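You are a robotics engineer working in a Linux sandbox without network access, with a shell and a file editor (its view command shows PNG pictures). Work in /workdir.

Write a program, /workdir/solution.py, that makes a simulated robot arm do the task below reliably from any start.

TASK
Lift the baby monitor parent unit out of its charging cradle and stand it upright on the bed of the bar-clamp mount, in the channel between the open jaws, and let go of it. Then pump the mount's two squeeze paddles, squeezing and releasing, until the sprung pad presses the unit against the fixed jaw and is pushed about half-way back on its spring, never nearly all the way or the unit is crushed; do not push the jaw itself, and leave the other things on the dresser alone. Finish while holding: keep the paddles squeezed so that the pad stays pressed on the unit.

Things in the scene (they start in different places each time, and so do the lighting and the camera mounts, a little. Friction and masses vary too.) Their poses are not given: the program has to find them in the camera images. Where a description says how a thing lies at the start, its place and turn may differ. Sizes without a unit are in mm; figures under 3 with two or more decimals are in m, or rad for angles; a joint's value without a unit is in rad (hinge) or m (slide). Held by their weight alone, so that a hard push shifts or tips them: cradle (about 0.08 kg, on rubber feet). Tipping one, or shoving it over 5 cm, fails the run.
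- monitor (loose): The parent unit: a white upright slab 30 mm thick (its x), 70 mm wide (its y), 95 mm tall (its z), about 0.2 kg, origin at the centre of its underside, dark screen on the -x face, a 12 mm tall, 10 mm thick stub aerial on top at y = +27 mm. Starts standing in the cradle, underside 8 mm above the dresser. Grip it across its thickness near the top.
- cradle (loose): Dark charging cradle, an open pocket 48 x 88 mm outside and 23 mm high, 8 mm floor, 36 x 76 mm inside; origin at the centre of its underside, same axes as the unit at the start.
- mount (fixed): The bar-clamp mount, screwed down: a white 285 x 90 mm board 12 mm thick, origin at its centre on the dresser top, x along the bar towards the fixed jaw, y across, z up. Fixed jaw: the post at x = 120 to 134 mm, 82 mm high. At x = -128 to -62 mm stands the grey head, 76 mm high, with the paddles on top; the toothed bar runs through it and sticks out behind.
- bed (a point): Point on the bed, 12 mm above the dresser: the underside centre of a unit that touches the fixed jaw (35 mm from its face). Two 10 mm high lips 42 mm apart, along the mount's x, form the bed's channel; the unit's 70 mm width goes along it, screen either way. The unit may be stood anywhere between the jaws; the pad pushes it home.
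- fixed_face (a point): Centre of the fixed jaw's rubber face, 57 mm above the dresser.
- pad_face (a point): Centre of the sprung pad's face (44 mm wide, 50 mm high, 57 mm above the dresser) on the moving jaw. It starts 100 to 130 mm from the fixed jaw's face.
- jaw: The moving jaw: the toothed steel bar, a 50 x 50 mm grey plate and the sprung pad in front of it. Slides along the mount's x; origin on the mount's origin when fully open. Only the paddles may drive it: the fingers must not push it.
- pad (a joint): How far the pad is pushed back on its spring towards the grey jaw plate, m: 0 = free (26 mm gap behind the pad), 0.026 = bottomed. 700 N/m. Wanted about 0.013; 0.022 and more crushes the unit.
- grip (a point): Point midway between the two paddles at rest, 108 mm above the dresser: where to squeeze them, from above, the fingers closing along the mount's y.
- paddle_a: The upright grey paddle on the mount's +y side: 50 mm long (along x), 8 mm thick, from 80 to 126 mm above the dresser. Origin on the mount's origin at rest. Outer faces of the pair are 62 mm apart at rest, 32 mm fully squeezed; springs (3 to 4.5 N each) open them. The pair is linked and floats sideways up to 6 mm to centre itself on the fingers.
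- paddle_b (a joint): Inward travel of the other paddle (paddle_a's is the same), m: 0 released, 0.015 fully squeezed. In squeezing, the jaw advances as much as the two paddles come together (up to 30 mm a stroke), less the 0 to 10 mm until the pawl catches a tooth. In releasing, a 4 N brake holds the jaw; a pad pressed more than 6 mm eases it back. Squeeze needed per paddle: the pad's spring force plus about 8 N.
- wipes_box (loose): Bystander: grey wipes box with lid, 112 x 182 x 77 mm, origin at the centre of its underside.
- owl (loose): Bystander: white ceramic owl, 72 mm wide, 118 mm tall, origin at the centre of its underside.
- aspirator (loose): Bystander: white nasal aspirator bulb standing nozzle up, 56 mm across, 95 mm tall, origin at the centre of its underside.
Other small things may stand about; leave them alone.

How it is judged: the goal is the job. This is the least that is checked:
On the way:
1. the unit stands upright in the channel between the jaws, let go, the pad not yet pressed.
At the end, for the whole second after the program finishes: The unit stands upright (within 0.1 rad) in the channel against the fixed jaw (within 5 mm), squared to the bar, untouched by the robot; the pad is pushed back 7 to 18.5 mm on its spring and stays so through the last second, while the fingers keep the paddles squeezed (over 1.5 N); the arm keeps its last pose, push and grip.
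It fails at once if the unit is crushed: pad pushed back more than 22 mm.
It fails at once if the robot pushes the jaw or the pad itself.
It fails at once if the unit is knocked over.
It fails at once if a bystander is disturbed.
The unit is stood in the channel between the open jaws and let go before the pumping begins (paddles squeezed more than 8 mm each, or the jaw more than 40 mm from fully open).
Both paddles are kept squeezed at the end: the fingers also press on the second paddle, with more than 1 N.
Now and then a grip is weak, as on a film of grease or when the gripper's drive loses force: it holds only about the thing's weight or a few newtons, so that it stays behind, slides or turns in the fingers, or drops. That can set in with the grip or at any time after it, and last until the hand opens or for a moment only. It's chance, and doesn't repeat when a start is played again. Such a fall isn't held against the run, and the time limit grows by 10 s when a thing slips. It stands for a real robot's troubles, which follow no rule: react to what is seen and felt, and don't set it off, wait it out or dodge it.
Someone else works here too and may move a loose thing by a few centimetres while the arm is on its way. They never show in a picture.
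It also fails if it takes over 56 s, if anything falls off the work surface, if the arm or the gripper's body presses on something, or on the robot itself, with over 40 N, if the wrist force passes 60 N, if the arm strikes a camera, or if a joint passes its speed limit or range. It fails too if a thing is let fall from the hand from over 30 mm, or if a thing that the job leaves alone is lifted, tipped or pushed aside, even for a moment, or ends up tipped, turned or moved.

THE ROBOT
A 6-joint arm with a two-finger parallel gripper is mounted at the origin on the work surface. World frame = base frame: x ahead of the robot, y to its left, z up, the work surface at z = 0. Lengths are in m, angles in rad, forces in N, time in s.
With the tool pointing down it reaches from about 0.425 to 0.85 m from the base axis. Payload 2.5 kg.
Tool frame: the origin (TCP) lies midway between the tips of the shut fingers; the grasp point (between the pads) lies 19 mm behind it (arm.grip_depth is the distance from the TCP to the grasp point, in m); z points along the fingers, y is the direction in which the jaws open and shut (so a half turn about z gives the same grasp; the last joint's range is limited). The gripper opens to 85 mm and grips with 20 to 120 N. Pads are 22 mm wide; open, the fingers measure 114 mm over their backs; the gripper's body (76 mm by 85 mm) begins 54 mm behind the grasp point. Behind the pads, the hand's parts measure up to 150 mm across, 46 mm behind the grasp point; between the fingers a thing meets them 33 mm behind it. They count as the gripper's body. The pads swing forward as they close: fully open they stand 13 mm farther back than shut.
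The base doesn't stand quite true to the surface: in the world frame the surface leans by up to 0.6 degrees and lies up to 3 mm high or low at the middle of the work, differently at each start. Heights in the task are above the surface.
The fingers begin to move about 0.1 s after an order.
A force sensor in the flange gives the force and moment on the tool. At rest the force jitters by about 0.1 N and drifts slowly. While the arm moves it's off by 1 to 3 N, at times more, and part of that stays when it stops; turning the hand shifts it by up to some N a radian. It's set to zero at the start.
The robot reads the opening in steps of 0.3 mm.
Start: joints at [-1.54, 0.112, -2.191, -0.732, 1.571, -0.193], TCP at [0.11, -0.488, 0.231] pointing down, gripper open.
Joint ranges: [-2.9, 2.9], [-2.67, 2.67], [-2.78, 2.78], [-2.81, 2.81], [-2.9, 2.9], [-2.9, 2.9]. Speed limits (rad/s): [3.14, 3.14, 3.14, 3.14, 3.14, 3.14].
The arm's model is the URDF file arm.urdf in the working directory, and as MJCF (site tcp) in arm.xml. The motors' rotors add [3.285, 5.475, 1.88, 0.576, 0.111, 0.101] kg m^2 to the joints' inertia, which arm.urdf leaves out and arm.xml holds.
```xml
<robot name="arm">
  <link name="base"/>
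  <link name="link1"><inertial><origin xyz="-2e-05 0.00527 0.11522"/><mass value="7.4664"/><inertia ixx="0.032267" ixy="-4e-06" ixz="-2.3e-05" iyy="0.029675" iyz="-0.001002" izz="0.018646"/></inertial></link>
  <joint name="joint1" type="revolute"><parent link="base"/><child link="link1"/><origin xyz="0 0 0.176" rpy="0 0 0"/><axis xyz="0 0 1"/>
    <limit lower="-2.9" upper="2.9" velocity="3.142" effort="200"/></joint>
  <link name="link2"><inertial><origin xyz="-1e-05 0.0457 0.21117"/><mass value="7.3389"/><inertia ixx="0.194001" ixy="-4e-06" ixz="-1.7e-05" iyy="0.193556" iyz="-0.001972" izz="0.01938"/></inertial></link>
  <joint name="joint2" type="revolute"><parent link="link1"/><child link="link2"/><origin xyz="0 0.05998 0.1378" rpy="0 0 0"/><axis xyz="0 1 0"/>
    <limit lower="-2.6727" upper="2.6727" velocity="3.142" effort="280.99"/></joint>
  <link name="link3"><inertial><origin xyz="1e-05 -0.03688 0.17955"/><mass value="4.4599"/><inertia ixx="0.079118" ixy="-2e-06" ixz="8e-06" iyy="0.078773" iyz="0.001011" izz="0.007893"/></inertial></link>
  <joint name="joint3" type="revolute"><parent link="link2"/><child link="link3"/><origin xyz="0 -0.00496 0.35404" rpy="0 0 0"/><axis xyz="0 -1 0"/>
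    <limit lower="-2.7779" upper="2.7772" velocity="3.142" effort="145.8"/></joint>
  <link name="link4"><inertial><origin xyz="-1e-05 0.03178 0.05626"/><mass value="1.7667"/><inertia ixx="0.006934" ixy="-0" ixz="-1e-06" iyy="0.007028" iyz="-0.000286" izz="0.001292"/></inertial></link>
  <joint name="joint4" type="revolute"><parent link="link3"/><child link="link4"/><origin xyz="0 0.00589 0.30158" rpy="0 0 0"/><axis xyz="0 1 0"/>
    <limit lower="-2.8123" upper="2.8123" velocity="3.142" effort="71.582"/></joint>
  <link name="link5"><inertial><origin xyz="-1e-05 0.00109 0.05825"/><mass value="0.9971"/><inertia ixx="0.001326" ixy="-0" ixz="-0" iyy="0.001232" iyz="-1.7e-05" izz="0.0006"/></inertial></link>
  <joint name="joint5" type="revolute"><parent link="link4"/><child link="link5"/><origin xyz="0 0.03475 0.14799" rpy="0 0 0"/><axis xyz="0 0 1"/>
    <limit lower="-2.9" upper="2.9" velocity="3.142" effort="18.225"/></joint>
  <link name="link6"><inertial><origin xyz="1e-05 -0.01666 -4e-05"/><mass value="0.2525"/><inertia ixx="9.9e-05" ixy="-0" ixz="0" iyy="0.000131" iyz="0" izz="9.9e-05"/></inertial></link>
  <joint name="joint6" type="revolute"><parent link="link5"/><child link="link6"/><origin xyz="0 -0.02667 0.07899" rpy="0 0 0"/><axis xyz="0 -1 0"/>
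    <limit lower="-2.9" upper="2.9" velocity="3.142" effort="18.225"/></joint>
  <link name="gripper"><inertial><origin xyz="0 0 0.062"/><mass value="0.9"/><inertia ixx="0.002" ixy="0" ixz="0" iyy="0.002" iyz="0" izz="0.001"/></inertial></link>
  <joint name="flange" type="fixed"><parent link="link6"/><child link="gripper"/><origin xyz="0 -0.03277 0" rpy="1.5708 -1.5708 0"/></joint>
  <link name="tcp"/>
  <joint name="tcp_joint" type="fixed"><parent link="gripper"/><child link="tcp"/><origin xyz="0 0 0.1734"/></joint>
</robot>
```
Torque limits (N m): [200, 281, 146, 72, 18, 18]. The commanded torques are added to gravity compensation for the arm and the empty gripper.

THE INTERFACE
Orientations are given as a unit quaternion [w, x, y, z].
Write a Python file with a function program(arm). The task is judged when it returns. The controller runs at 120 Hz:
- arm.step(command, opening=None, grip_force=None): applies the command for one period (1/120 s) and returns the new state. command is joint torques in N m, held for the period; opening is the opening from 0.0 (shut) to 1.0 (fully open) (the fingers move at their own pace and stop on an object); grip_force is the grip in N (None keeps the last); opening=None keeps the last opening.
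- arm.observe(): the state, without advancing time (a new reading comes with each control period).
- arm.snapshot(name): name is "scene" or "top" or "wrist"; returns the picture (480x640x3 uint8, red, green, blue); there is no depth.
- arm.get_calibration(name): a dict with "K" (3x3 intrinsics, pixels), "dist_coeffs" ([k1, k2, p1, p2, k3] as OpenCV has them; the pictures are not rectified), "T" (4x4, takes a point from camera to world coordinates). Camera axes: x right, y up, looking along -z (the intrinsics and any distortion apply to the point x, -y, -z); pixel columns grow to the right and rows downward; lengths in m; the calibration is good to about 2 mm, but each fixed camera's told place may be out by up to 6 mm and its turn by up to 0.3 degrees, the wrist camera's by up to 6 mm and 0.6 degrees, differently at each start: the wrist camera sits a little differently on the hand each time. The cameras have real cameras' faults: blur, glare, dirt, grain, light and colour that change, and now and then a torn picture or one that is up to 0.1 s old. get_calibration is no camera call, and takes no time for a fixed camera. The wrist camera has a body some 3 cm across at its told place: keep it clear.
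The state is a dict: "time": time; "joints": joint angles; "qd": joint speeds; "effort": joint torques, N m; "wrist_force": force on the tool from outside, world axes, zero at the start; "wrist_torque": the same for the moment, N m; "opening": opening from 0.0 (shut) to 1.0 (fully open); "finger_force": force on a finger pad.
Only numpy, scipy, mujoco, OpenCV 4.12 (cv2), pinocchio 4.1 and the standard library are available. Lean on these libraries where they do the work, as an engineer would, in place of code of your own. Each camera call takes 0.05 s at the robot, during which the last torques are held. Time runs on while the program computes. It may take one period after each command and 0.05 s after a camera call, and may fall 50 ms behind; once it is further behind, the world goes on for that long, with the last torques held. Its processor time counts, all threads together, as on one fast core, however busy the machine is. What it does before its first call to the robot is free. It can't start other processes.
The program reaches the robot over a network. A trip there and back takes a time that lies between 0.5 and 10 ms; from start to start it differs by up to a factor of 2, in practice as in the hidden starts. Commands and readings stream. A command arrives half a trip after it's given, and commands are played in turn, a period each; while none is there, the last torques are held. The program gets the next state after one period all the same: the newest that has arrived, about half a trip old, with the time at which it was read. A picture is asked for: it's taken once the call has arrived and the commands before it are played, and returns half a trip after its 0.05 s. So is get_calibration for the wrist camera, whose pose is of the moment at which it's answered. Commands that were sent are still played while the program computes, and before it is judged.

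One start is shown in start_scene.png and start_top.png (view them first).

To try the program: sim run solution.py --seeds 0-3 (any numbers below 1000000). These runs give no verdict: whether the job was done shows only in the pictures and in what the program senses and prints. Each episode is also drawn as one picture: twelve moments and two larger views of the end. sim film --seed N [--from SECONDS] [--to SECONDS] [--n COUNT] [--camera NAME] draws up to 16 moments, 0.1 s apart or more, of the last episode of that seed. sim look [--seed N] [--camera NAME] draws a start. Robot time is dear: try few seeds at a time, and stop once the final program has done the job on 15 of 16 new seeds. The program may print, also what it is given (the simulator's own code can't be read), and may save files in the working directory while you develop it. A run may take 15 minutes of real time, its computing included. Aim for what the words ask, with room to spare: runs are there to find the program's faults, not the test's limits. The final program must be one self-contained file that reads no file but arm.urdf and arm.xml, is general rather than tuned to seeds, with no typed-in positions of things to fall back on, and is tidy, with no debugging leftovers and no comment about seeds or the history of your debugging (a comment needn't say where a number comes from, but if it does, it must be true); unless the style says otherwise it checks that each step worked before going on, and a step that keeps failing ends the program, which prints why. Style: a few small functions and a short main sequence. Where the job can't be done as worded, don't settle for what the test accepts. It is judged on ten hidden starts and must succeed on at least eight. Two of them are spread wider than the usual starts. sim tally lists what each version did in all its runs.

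View /workdir/start_scene.png

View /workdir/start_top.png

```bash
cd /workdir; ls -la; cat arm.xml; sim --help; nproc; python -V
```

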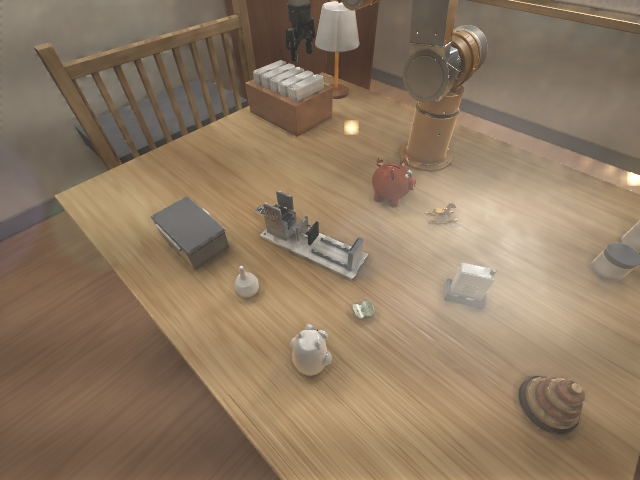

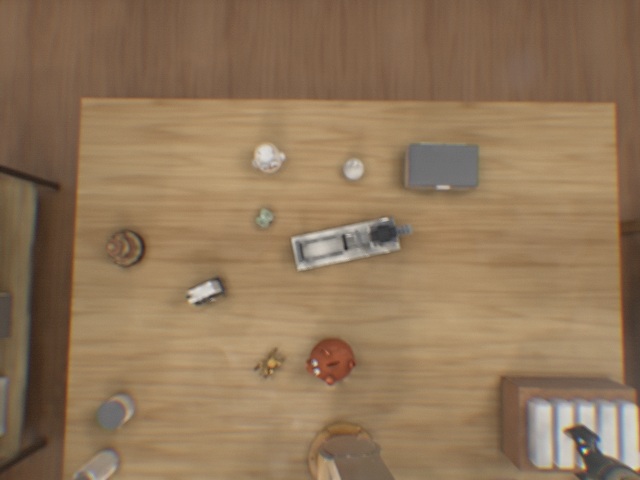

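```text
total 720
drwxr-xr-x  3 agent agent   4096 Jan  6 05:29 .
drwxr-xr-x 23 root  root    4096 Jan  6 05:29 ..
-rw-r--r--  1 agent agent   3065 Jan  1  1970 arm.urdf
-rw-r--r--  1 agent agent   2103 Jan  1  1970 arm.xml
drwxr-xr-x  2 agent agent   4096 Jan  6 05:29 pics
-rw-r--r--  1 agent agent 354833 Jan  1  1970 start_scene.png
-rw-r--r--  1 agent agent 358472 Jan  1  1970 start_top.png
<mujoco model="arm">
  <compiler angle="radian" eulerseq="XYZ"/>
  <worldbody>
    <body name="link1" pos="0 0 0.176" euler="0 0 0">
      <joint name="joint1" axis="0 0 1" range="-2.9 2.9" armature="3.28"/>
      <inertial pos="-2e-05 0.00527 0.11522" mass="7.4664" fullinertia="0.032267 0.029675 0.018646 -4e-06 -2.3e-05 -0.001002"/>
      <body name="link2" pos="0 0.05998 0.1378" euler="0 0 0">
        <joint name="joint2" axis="0 1 0" range="-2.6727 2.6727" armature="5.47"/>
        <inertial pos="-1e-05 0.0457 0.21117" mass="7.3389" fullinertia="0.194001 0.193556 0.01938 -4e-06 -1.7e-05 -0.001972"/>
        <body name="link3" pos="0 -0.00496 0.35404" euler="0 0 0">
          <joint name="joint3" axis="0 -1 0" range="-2.7779 2.7772" armature="1.88"/>
          <inertial pos="1e-05 -0.03688 0.17955" mass="4.4599" fullinertia="0.079118 0.078773 0.007893 -2e-06 8e-06 0.001011"/>
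          <body name="link4" pos="0 0.00589 0.30158" euler="0 0 0">
            <joint name="joint4" axis="0 1 0" range="-2.8123 2.8123" armature="0.576"/>
            <inertial pos="-1e-05 0.03178 0.05626" mass="1.7667" fullinertia="0.006934 0.007028 0.001292 -0 -1e-06 -0.000286"/>
            <body name="link5" pos="0 0.03475 0.14799" euler="0 0 0">
              <joint name="joint5" axis="0 0 1" range="-2.9 2.9" armature="0.111"/>
              <inertial pos="-1e-05 0.00109 0.05825" mass="0.9971" fullinertia="0.001326 0.001232 0.0006 -0 -0 -1.7e-05"/>
              <body name="link6" pos="0 -0.02667 0.07899" euler="0 0 0">
                <joint name="joint6" axis="0 -1 0" range="-2.9 2.9" armature="0.101"/>
                <inertial pos="1e-05 -0.01666 -4e-05" mass="0.2525" fullinertia="9.9e-05 0.000131 9.9e-05 -0 0 0"/>
                <body name="gripper" pos="0 -0.03277 0" euler="1.5708 -1.5708 0">
                  <inertial pos="0 0 0.062" mass="0.9" diaginertia="0.002 0.002 0.001"/>
                  <site name="tcp" pos="0 0 0.1734"/>
                </body>
              </body>
            </body>
          </body>
        </body>
      </body>
    </body>
  </worldbody>
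</mujoco>usage: sim [-h] {run,look,film,tally} ...

positional arguments:
  {run,look,film,tally}

options:
  -h, --help            show this help message and exit
4
Python 3.13.15
```

```bash
cd /workdir; for c in run look film tally; do sim $c --help; done; ls pics; sim look --seed 1 --camera wrist; sim look --seed 1 --camera top
```

```text
usage: sim run [-h] [--seeds SEEDS] [--film] program

positional arguments:
  program

options:
  -h, --help     show this help message and exit
  --seeds SEEDS
  --film
usage: sim look [-h] [--seed SEED] [--camera CAMERA]

options:
  -h, --help       show this help message and exit
  --seed SEED
  --camera CAMERA
usage: sim film [-h] [--seed SEED] [--from START] [--to STOP] [--n N]
                [--camera CAMERA]

options:
  -h, --help       show this help message and exit
  --seed SEED
  --from START
  --to STOP
  --n N
  --camera CAMERA
usage: sim tally [-h] [program]

positional arguments:
  program

options:
  -h, --help  show this help message and exit
picture: /workdir/pics/look_1.png
picture: /workdir/pics/look_2.png
```

View /workdir/pics/look_1.png

View /workdir/pics/look_2.png

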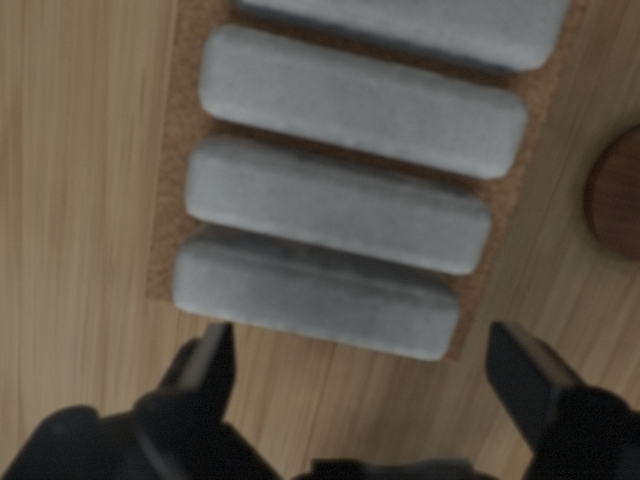

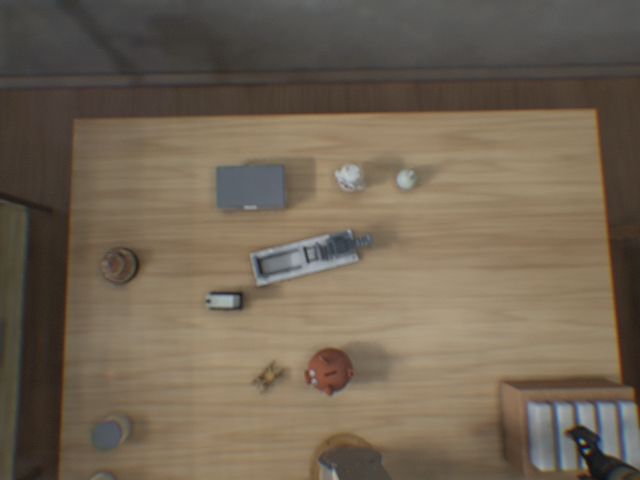

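```bash
cd /workdir; mkdir -p looks; for s in $(seq 0 23); do for c in top scene; do f=$(sim look --seed $s --camera $c | awk '{print $2}'); cp $f looks/${c}_$s.png; done; done
cat > mont.py <<'E'
import cv2,sys,numpy as np
def mont(ims,cols):
    while len(ims)%cols: ims.append(np.zeros_like(ims[0]))
    return np.vstack([np.hstack(ims[i:i+cols]) for i in range(0,len(ims),cols)])
E
python -c "
from mont import *
cv2.imwrite('m1.png',mont([cv2.imread(f'looks/top_{s}.png')[100:420,100:540] for s in range(24)],4))
cv2.imwrite('m2.png',mont([cv2.imread(f'looks/scene_{s}.png') for s in range(9)],3))"
```

View /workdir/m1.png

View /workdir/m2.png

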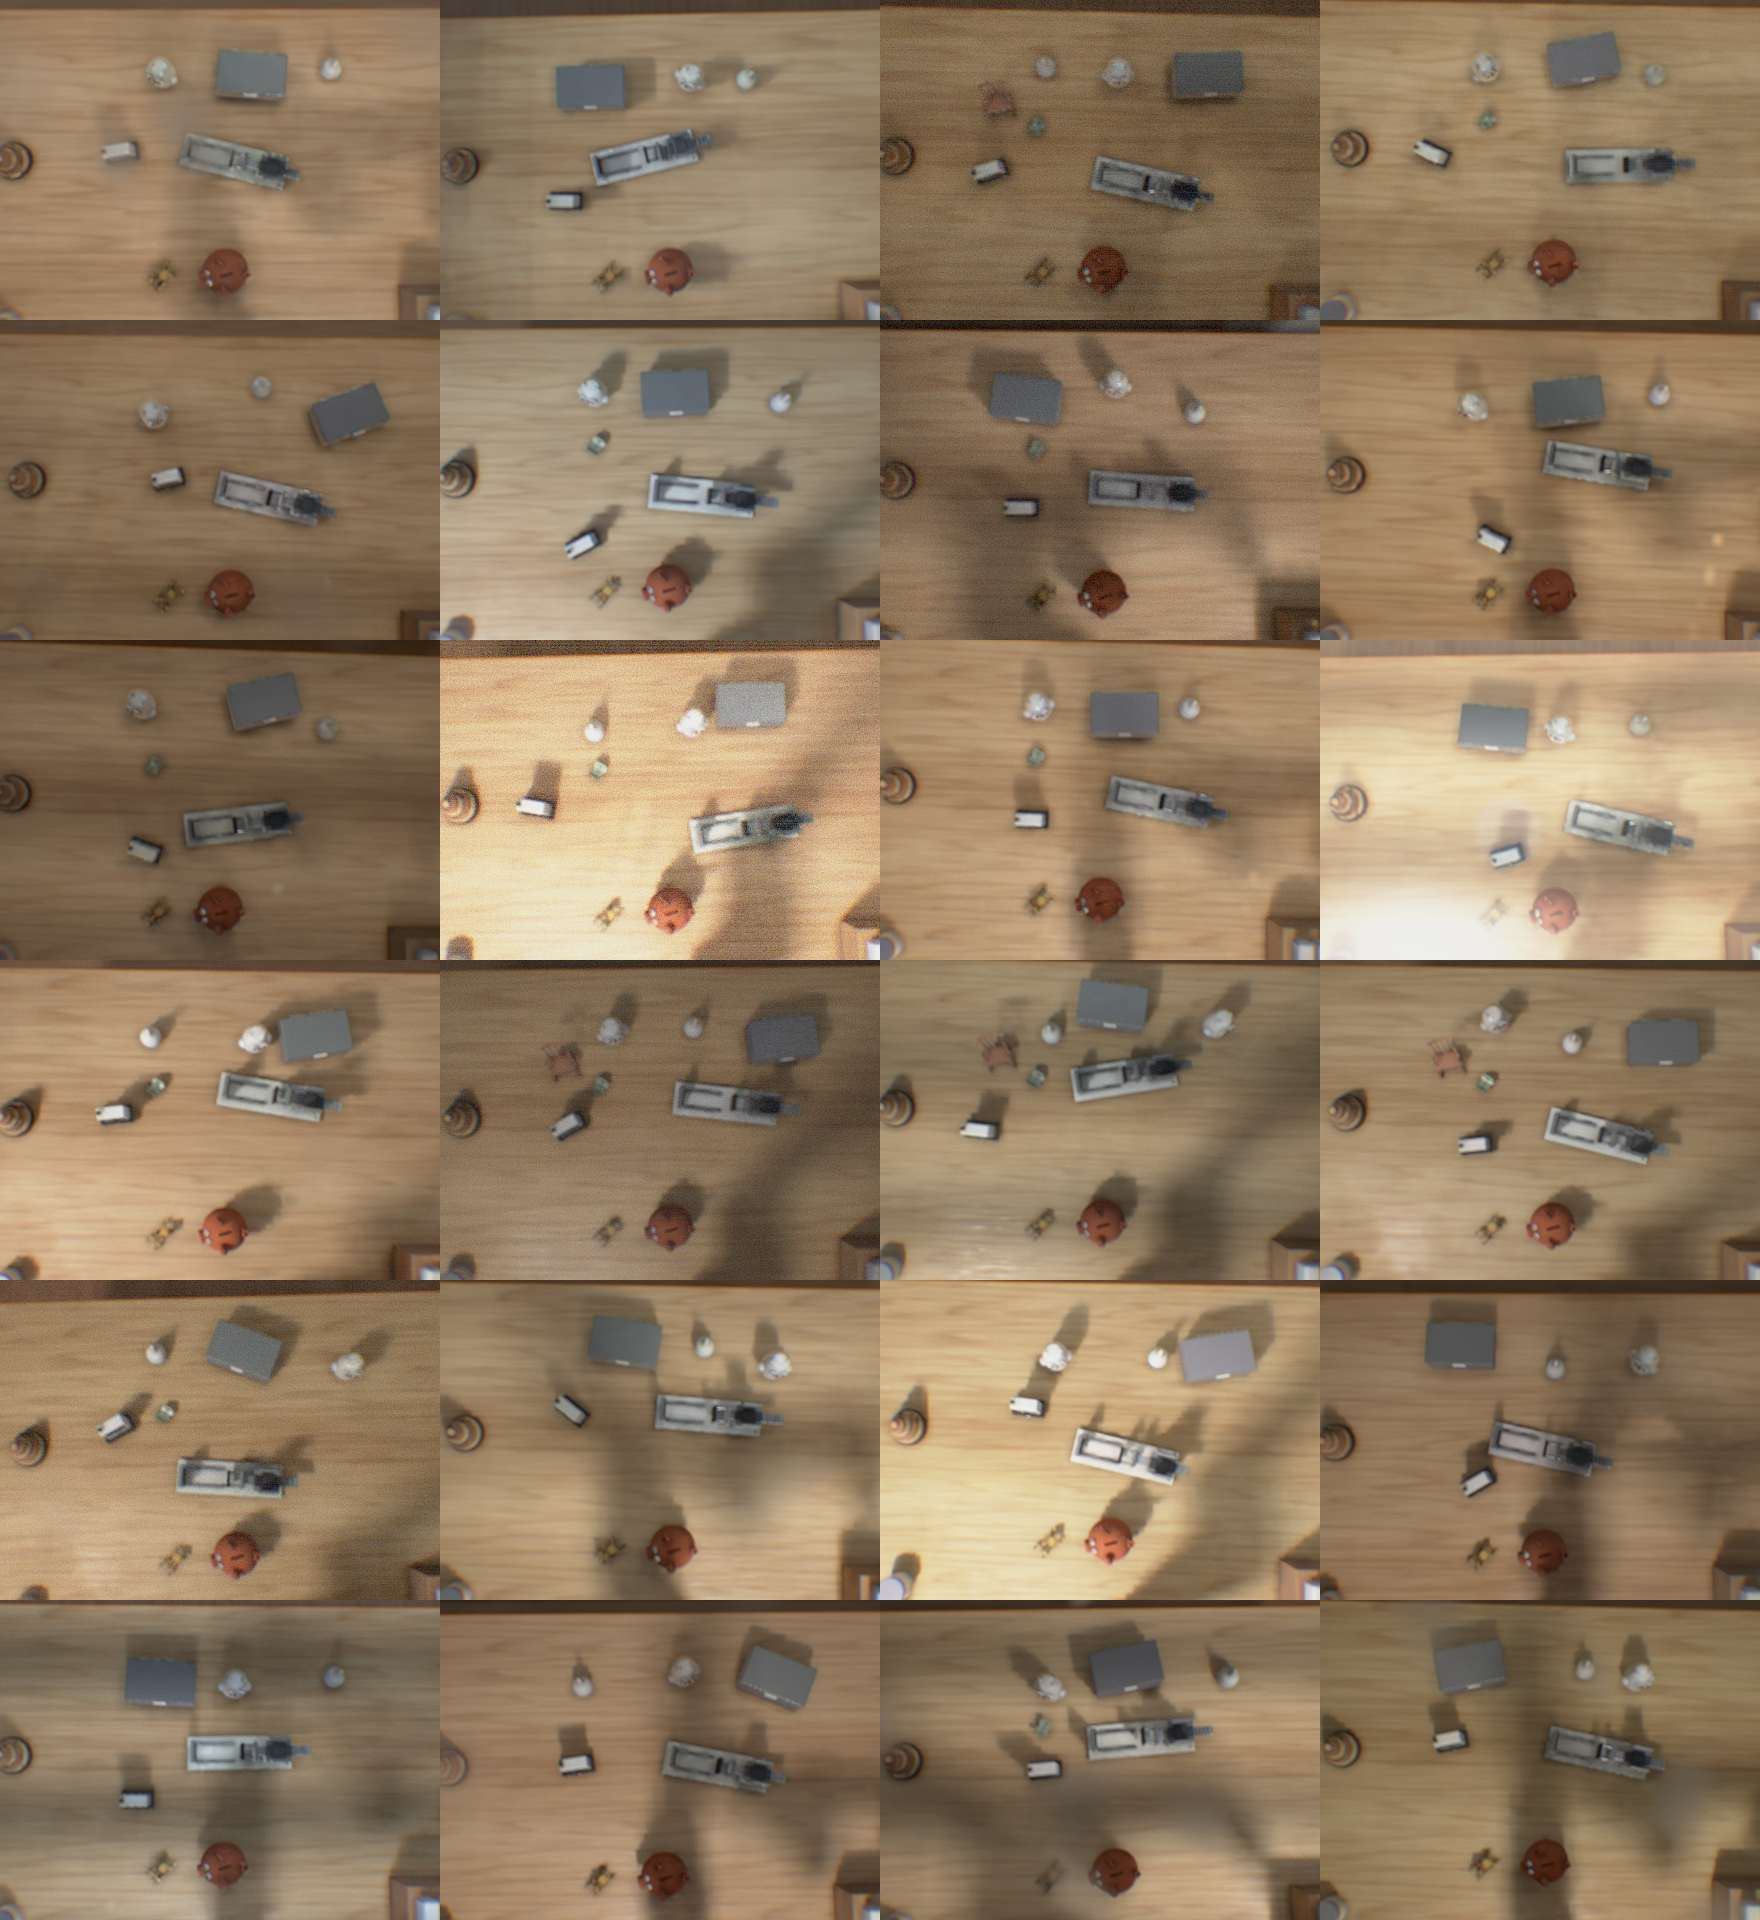

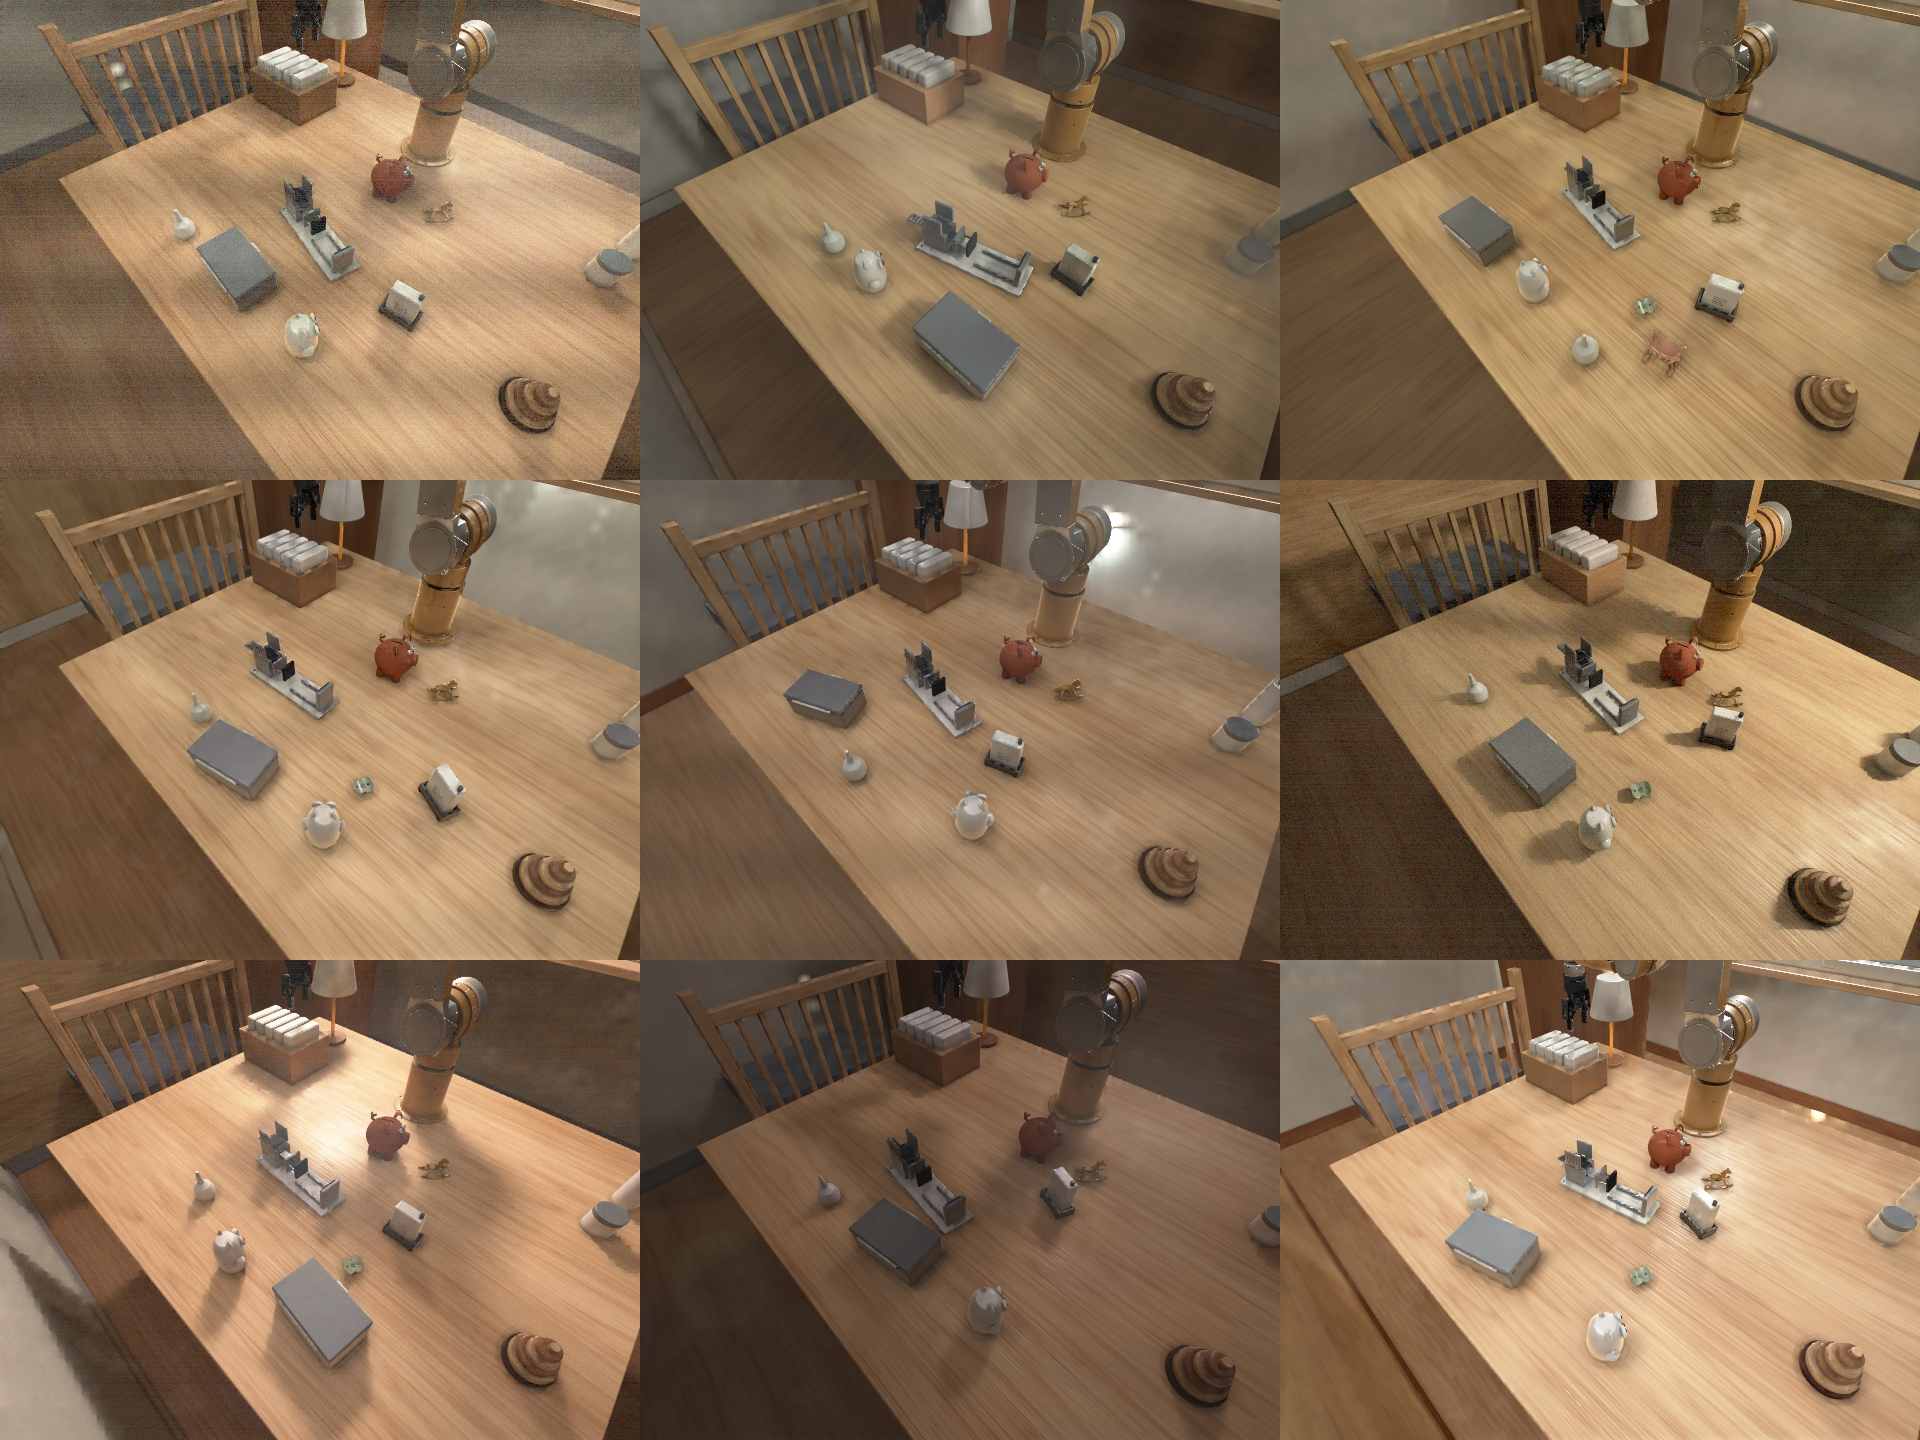

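```bash
cd /workdir; mkdir -p data; cat > probe.py <<'E'
import numpy as np, mujoco, cv2, pickle, time, os
from scipy.spatial.transform import Rotation as Rot
m=mujoco.MjModel.from_xml_path('arm.xml'); d=mujoco.MjData(m); m.opt.gravity[:]=0
def fk(q):
    d.qpos[:]=q; mujoco.mj_kinematics(m,d); mujoco.mj_comPos(m,d)
    J=np.zeros((6,6)); mujoco.mj_jacSite(m,d,J[:3],J[3:],0)
    return d.site_xpos[0].copy(), d.site_xmat[0].reshape(3,3).copy(), J
def ik(p,R,q):
    q=q.copy()
    for i in range(50):
        pp,RR,J=fk(q); e=np.r_[p-pp,Rot.from_matrix(R@RR.T).as_rotvec()]
        if abs(e).max()<1e-6: break
        dq=np.linalg.solve(J,e); q+=dq/max(1,abs(dq).max()/.3)
    return q
def down(y): return Rot.from_euler('z',y).as_matrix()@np.diag([1,-1,-1.])
def program(arm):
    s=arm.observe(); print(s, arm.grip_depth)
    out={'log':[], 'pics':[]}
    def snap(n):
        im=arm.snapshot(n); c=arm.get_calibration(n); out['pics'].append((n,im,c,arm.observe()))
        return c
    for n in ('top','scene','wrist'): c=snap(n); print(n,c)
    q0=np.array(s['joints']); p,R,J=fk(q0); print(p,R)
    T=np.eye(4);T[:3,:3]=R;T[:3,3]=p; print(np.linalg.inv(T)@c['T'])
    I=np.zeros(6); cur=[q0]
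    def ctl(q,qd,qdd):
        s=arm.observe(); d.qpos[:]=s['joints']; d.qvel[:]=qd
        e=q-s['joints']; I[:]+=e*2000/120
        d.qacc[:]=qdd+400*e+36*(qd-s['qd'])+I; mujoco.mj_inverse(m,d)
        tau=d.qfrc_inverse.copy(); s2=arm.step(tau); out['log'].append((q,qd,qdd,tau,s2))
    def go(q1,T):
        a=cur[0]; n=int(T*120)
        for i in range(1,n+1):
            u=i/n; ctl(a+(q1-a)*(10*u**3-15*u**4+6*u**5),(q1-a)*30*u*u*(1-u)**2/T,(q1-a)*60*u*(1-u)*(1-2*u)/T/T)
        cur[0]=q1
    m.opt.disableflags|=mujoco.mjtDisableBit.mjDSBL_CONSTRAINT
    y0=np.arctan2(R[1,0],R[0,0]); print('yaw0',y0)
    q=ik(p+[0.03,0,.07],R,q0); go(q,.6)
    qq=q.copy(); qq[0]=0
    for pos,yaw,T in (([.58,0,.28],y0+1.54,1.6),([.58,0.0,.28],y0+1.54+np.pi/2,1.3),([.58,.27,.25],y0+1.54+np.pi/2,1.0)):
        qq=ik(np.array(pos),down(yaw),qq); print(qq); go(qq,T); go(qq,.4); snap('wrist')
    t=time.process_time()
    while time.process_time()-t<.5: pass
    go(qq,.3)
    pickle.dump(out,open('data/probe%d.pkl'%len(os.listdir('data')),'wb'))
E
sim run probe.py --seeds 0
```

```text
seed 0: ran (8.06 s, 0.42 s of it while the program computed)
  peaks (forces smoothed over 0.04 s; joint_speed as a share of its limit): {'wrist_N': 1.91, 'joint_speed': 0.72}
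  printed:
    {'time': 0.0, 'joints': array([-1.54048819,  0.11627874, -2.19836807, -0.72690016,  1.57080085,
           -0.19252744]), 'qd': array([ 7.73912497e-04, -4.47508931e-04, -1.56323152e-03, -6.47822845e-04,
           -1.28834056e-03, -5.02391380e-05]), 'effort': array([-4.56093397e-02, -2.50759774e+01,  2.03457080e+01, -6.12484756e+00,
           -3.73076790e-03,  8.51758247e-03]), 'wrist_force': array([0., 0., 0.]), 'wrist_torque': array([-8.87756792e-05, -1.24910217e-03,  7.55594892e-04]), 'finger_force': 0.0, 'opening': 1.000327868852459} 0.0187
    top {'K': array([[460.78666667,   0.        , 319.5       ],
           [  0.        , 460.78666667, 239.5       ],
           [  0.        ,   0.        ,   1.        ]]), 'dist_coeffs': array([-0.,  0.,  0.,  0.,  0.]), 'T': array([[-0.00734168,  0.99442337, -0.10520579,  0.47777106],
           [-0.9999665 , -0.00768163, -0.0028264 ,  0.04406629],
           [-0.00361879,  0.10518152,  0.99444646,  1.25122858],
           [ 0.        ,  0.        ,  0.        ,  1.        ]])}
    scene {'K': array([[327.95555556,   0.        , 319.5       ],
           [  0.        , 327.95555556, 239.5       ],
           [  0.        ,   0.        ,   1.        ]]), 'dist_coeffs': array([-0.0058,  0.0002,  0.    ,  0.    ,  0.    ]), 'T': array([[-0.70943529, -0.55092618,  0.43952465,  0.93884986],
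           [ 0.70466946, -0.56505738,  0.42912831,  0.40657722],
           [ 0.01193863,  0.61415836,  0.7890925 ,  0.71745996],
           [ 0.        ,  0.        ,  0.        ,  1.        ]])}
    wrist {'K': array([[432.4,   0. , 320.5],
           [  0. , 432.2, 239.9],
           [  0. ,   0. ,   1. ]]), 'dist_coeffs': array([-0.028 ,  0.0185,  0.    ,  0.    ,  0.    ]), 'T': array([[-0.97505791,  0.2120661 ,  0.06549843,  0.14471316],
           [-0.22193667, -0.92826789, -0.29843397, -0.55357553],
           [-0.00248764, -0.30552691,  0.95218019,  0.36582131],
           [ 0.        ,  0.        ,  0.        ,  1.        ]])}
    [ 0.11034519 -0.48287598  0.22458773] [[ 2.20988115e-01 -9.75276370e-01 -5.05525679e-04]
     [-9.75134613e-01 -2.20964777e-01  1.69426802e-02]
     [-1.66354990e-02 -3.25117538e-03 -9.99856335e-01]]
    [[ 9.83305112e-04  9.57132830e-01  2.89647680e-01  7.41870030e-02]
     [ 9.99999212e-01 -7.15226804e-04 -1.03138158e-03 -1.83553368e-02]
     [-7.80005389e-04  2.89648466e-01 -9.57132780e-01 -1.42428502e-01]
     [ 0.00000000e+00  0.00000000e+00  0.00000000e+00  1.00000000e+00]]
    yaw0 -1.3479374482714772
    [-0.16568801  0.23077538 -1.84391469 -0.50389502  1.57079284 -0.35775423]
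    [-0.16568823  0.23077577 -1.84391557 -0.50389846  1.57079763 -1.92855078]
    [ 0.28559659  0.42506276 -1.67972393 -0.53399402  1.57079598 -1.47726596]
seed 0 drawn, picture: /workdir/pics/film_1_0.png
1 run
```

```bash
cd /workdir; python -c "
import pickle,numpy as np,cv2
from mont import *
np.set_printoptions(precision=4,suppress=True,linewidth=170)
o=pickle.load(open('data/probe0.pkl','rb'))
cv2.imwrite('m1.png',mont([p[1][:,:,::-1].copy() for p in o['pics'][2:]],2))
for q,qd,qdd,tau,s in o['log'][::12]: print('%.3f'%s['time'],(q-s['joints'])*1e3,tau,s['wrist_force'])
"; python -c "import matplotlib"
```

View /workdir/m1.png

View /workdir/pics/film_1_0.png

```text
0.175 [ 0.004  -0.0414  0.0546 -0.0245 -0.0138 -0.0418] [ 0.6891 -2.2979  1.032   0.291   0.0134  0.0122] [-0.0276  0.119   0.0966]
0.275 [ 0.7572 -0.9881  0.9876  1.8829  0.2619  2.6069] [  8.3309 -22.0603  11.2415   3.7478   0.1277   0.4659] [-0.879  -0.2497 -2.0503]
0.375 [-0.2857  1.2742 -1.7657  0.7996  0.3505  5.413 ] [  6.3193 -15.5384   7.7126   3.9227   0.127    0.503 ] [-1.1722  0.5348 -0.071 ]
0.475 [-1.1447  2.5814 -3.3116 -1.5029  0.4958  3.7283] [ 2.7172 -5.3085  2.1535  2.3515  0.0982  0.3902] [ 0.538  -0.396  -0.8219]
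0.575 [-1.0596  2.3261 -2.9827 -2.11    0.723   1.5875] [-0.7177  5.0543 -3.4875  0.7521  0.0786  0.294 ] [-0.2371  0.767  -0.2153]
0.675 [-0.2764  0.6274 -0.9384 -1.5665  0.8517  0.4155] [-1.241   6.5665 -4.0263  0.0161  0.0877  0.2663] [-0.2314  0.4344  1.0288]
0.775 [ 0.3977 -0.8712  0.5904 -1.9369  1.0495 -0.2163] [ 3.8088 -6.5598  2.9032  1.5411  0.1766  0.3441] [-0.7058  0.144  -0.7356]
0.875 [-0.4985  0.0793 -0.5807 -2.3055  1.2851 -0.9556] [10.1511 -0.4598  2.1599  1.3918  0.3168  0.2419] [-1.2637 -0.0898  0.0461]
0.975 [-2.4836  2.4194 -0.5358 -3.1148  1.424  -4.4148] [14.3535 10.3895  3.3793  0.7557  0.4211 -0.1123] [-2.4503 -0.1912 -0.1541]
1.075 [ -4.7582   2.13    -0.8187  -4.8683   1.4368 -10.5819] [16.8481  9.3585  3.0663 -0.4946  0.4844 -0.5278] [-2.847   0.1494  0.0559]
1.175 [-7.1017  0.5929 -1.4697 -7.495   1.3705 -9.4977] [17.4355  8.3474  3.0829 -2.0029  0.5285 -0.4797] [-2.634  -1.5884 -0.27  ]
1.275 [-9.2688 -0.7559 -1.8818 -6.371   1.2421 -4.6567] [16.4489  7.3208  2.6864 -1.7294  0.5426 -0.431 ] [-3.7524 -1.4242  0.0549]
1.375 [-11.0218  -1.5833  -1.9281  -3.3155   0.9937  -0.7108] [14.2757  6.9768  2.2607 -1.5386  0.5287 -0.4099] [-3.4638 -0.5302 -1.2252]
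1.475 [-12.1563  -2.0872  -1.7931  -0.9989  -0.4132   1.4302] [11.222   5.5698  1.9516 -1.4519  0.3861 -0.3983] [-3.6156 -1.7406  0.0897]
1.575 [-12.5784  -2.2509  -1.7276   0.1787  -0.8895   2.225 ] [ 6.7334  4.9742  1.6536 -1.4388  0.3147 -0.389 ] [-4.2572 -1.7059 -0.1166]
1.675 [-12.2572  -2.0873  -1.6788   0.6119  -1.1838   2.3078] [ 2.3271  4.4599  1.5411 -1.4312  0.2109 -0.3756] [-4.4831 -2.8484 -0.0514]
1.775 [-11.1959  -1.8562  -1.4714   0.562   -1.4761   2.0872] [-2.0889  3.6394  1.4844 -1.5122  0.1002 -0.3563] [-5.1307 -0.7639 -0.4235]
1.875 [-9.4361 -1.5617 -1.1965  0.4501 -1.6733  1.7456] [-5.5172  3.0416  1.5683 -1.5303  0.0034 -0.3439] [-5.0838 -2.2078 -0.1137]
1.975 [-7.2415 -1.2125 -0.9731  0.3317 -1.8442  1.3959] [-8.2803  3.357   1.5161 -1.5067 -0.0882 -0.3249] [-5.95   -3.0022 -0.1861]
2.075 [-4.8242 -0.801  -0.7456  0.2402 -1.9038  1.0532] [-8.9919  2.9042  1.8329 -1.6008 -0.1427 -0.3202] [-6.4752 -2.5796 -0.3967]
2.175 [-2.5075 -0.4255 -0.4924  0.2387 -1.8313  0.6788] [-7.9351  3.7219  1.9671 -1.5581 -0.1763 -0.3139] [-7.4212 -3.0156 -0.2894]
2.275 [-0.7816 -0.2032 -0.2565  0.0872 -1.6695  0.4182] [-3.806   4.3401  2.1999 -1.6075 -0.1499 -0.3259] [-7.2683 -3.381  -0.0962]
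2.375 [-0.0966 -0.066  -0.1625  0.1102 -1.3744  0.2977] [ 3.0886  5.7179  2.2601 -1.5575 -0.0779 -0.3472] [-7.2397 -5.0116 -0.2826]
2.475 [-0.6839 -0.0727 -0.1392  0.1024 -1.4418  0.3203] [ 2.1907  5.5415  2.3094 -1.6011 -0.1297 -0.3409] [-7.1606 -4.6815 -0.5788]
2.575 [-0.6008 -0.0726 -0.1427  0.0752 -1.434   0.3039] [ 2.0467  5.3726  2.1786 -1.5899 -0.1671 -0.3405] [-6.9474 -4.8016 -0.2897]
2.675 [-0.5861 -0.0866 -0.1758  0.0895 -1.4191  0.3087] [ 1.4403  5.493   2.1384 -1.5111 -0.2112 -0.3344] [-7.03   -4.5884 -0.3336]
2.825 [-0.6087 -0.0915 -0.1786  0.0967 -1.4043  0.2887] [ 0.8833  5.3401  2.1363 -1.4947 -0.2562 -0.3683] [-7.0056 -4.7448 -0.3889]
2.925 [-0.6328 -0.0708 -0.1616  0.0766 -1.4225  1.2229] [ 0.295   5.678   2.0628 -1.464  -0.2979 -0.7568] [-6.4282 -4.8152 -0.4715]
3.025 [-0.6047 -0.0851 -0.1672  0.1148 -1.4202  4.2326] [-0.1337  5.1775  1.7239 -1.475  -0.3431 -0.9835] [-6.9653 -5.3669  0.0353]
3.125 [-0.614  -0.0677 -0.1812  0.095  -1.4214  7.704 ] [-0.7162  5.6347  1.7362 -1.4204 -0.3829 -1.1068] [-7.0355 -5.6108 -0.6696]
3.225 [-0.636  -0.0806 -0.1587  0.0889 -1.246  11.0075] [-1.3541  5.4195  1.5334 -1.4031 -0.3801 -1.0997] [-7.1057 -7.1752  0.3054]
3.325 [-0.5884 -0.0676 -0.1715  0.0736  0.1271 13.8442] [-2.1791  5.286   1.657  -1.4165 -0.3381 -1.0044] [-6.3331 -8.2224 -0.4332]
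3.425 [-0.6101 -0.0848 -0.1643  0.0758  0.6777 15.7986] [-2.7285  5.0134  1.3759 -1.3789 -0.332  -0.835 ] [-6.7088 -8.979   0.005 ]
3.525 [-0.6122 -0.0778 -0.1955  0.0781  0.7592 16.5094] [-2.913   5.2553  1.47   -1.3892 -0.326  -0.6159] [-5.1194 -9.7043 -0.8298]
3.625 [-0.4326 -0.0818 -0.1663  0.0979  0.7361 15.8693] [-2.8409  4.9287  1.1422 -1.3114 -0.3089 -0.3743] [ -5.0419 -10.9361  -0.9205]
3.725 [-0.111  -0.0797 -0.153   0.0804  0.7498 13.9518] [-2.5774  4.5045  1.3167 -1.3551 -0.288  -0.1508] [ -4.6162 -11.3932  -0.2889]
3.825 [-0.0065 -0.064  -0.1818  0.0957  0.7582 11.0282] [-2.3809  4.96    1.052  -1.3077 -0.2604  0.0004] [ -2.9528 -11.6618  -0.1565]
3.925 [-0.0096 -0.0904 -0.1833  0.0941  0.7406  7.6261] [-2.6131  4.989   0.9551 -1.3163 -0.2513  0.0491] [ -3.0968 -11.3356  -0.4318]
4.025 [ 0.0172 -0.0717 -0.1576  0.1028  0.7452  4.6512] [-2.8522  4.7031  0.8769 -1.2917 -0.2321 -0.0582] [ -2.6647 -11.243   -0.1493]
4.125 [ 0.0333 -0.0716 -0.168   0.0785  0.7558  3.261 ] [-2.7226  4.5186  0.7644 -1.2243 -0.2087 -0.3238] [ -2.6627 -11.288   -0.0792]
4.225 [ 0.0199 -0.0756 -0.1603  0.086   0.7536  3.2569] [-2.5428  4.3998  0.862  -1.253  -0.1944 -0.2602] [ -2.5173 -11.4605  -0.1701]
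4.325 [ 0.0174 -0.0841 -0.1579  0.1057  0.7474  3.2632] [-2.6335  4.4091  0.5946 -1.2225 -0.1761 -0.1943] [ -2.661  -11.3473  -0.4968]
4.425 [ 0.0115 -0.0636 -0.1681  0.0795  0.7555  3.2469] [-2.7021  4.3494  0.3946 -1.211  -0.156  -0.1174] [ -2.535  -11.2303  -0.0634]
4.583 [ 0.0091 -0.0692 -0.1711  0.0835  0.7326  3.2575] [-1.58    5.0852  0.6443 -1.1994 -0.1173 -0.0261] [ -2.4036 -11.1725  -0.21  ]
4.683 [ 1.5964  0.1549  0.4564 -0.1337  1.269   6.6152] [14.9819 12.7784  3.7393 -1.5319  0.1739  0.6395] [ -3.3009 -14.2198   0.6198]
4.783 [-0.905  -0.8676  0.2744 -0.8317  1.2132  6.5084] [15.7737 12.9475  4.686  -1.7925  0.2138  0.7314] [ -3.3014 -13.8238  -0.481 ]
4.883 [-3.9795 -1.9155 -0.9972 -0.1967  1.1747  1.8019] [14.7065 12.4398  3.7906 -1.6127  0.2333  0.6881] [ -2.0748 -13.8697   0.5544]
4.983 [-6.1697 -2.7222 -1.8214  0.143   0.9752 -2.5653] [10.6851  9.7488  3.2008 -1.5846  0.1914  0.6051] [ -1.04   -12.9409   0.5685]
5.083 [-7.0622 -2.9667 -2.1975  0.2988  0.7548 -5.0507] [ 4.5891  6.1212  2.3332 -1.5434  0.1113  0.4752] [ -1.9273 -11.6748  -1.1417]
5.183 [-6.5496 -2.7197 -2.0273  0.3247  0.4927 -5.6703] [-2.0066  2.4628  1.5271 -1.5585  0.015   0.337 ] [ -2.2308 -12.241   -0.962 ]
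5.283 [-4.9453 -1.9763 -1.5601  0.2532  0.3007 -5.0231] [-7.0601 -0.0374  1.2973 -1.6165 -0.0561  0.2164] [ -1.881  -10.603   -0.8017]
5.383 [-2.6862 -1.0598 -0.9979  0.1908  0.2437 -3.6287] [-9.1773 -0.9309  1.2058 -1.6443 -0.0917  0.1466] [-2.6035 -9.525  -0.2372]
5.483 [-0.478  -0.2896 -0.4687  0.1154  0.3794 -2.1531] [-5.7848  1.051   1.2681 -1.5984 -0.0251  0.1854] [ -2.726  -10.641   -0.4685]
5.583 [ 0.6094  0.0802 -0.2904  0.1668  0.8084 -1.4984] [ 2.9405  6.3719  2.2585 -1.4841  0.1418  0.3476] [ -2.2939 -12.2233  -0.2878]
5.683 [-0.5885 -0.1345 -0.2084  0.1254  0.6585 -1.4832] [ 1.986   5.6321  2.4313 -1.5693  0.1412  0.3126] [ -2.254  -11.7603  -0.0531]
5.783 [-0.5159 -0.1723 -0.2801  0.1746  0.8003 -1.504 ] [ 2.6811  5.9441  2.0299 -1.4957  0.1752  0.2798] [ -2.3414 -12.1401  -0.3034]
5.883 [-0.6157 -0.1882 -0.2629  0.154   0.7132 -1.491 ] [ 1.2923  5.4244  1.8267 -1.5287  0.174   0.2545] [ -2.3057 -11.9     -0.264 ]
6.467 [-0.5785 -0.177  -0.2868  0.1462  0.7571 -1.4844] [ 1.043   5.775   1.6896 -1.4457  0.1845  0.2246] [ -2.4769 -11.7705  -0.1499]
6.567 [-0.5765 -0.1851 -0.2577  0.1386  0.7461 -1.5184] [ 0.5772  5.1465  1.6868 -1.4285  0.1926  0.1945] [ -2.3364 -12.0592  -0.5868]
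6.667 [-0.5857 -0.1521 -0.2766  0.1475  0.7462 -1.502 ] [-0.0372  5.3104  1.5386 -1.397   0.2042  0.1594] [ -2.3911 -12.0423  -0.4678]
Traceback (most recent call last):
  File "<string>", line 1, in <module>
    import matplotlib
ModuleNotFoundError: No module named 'matplotlib'
```

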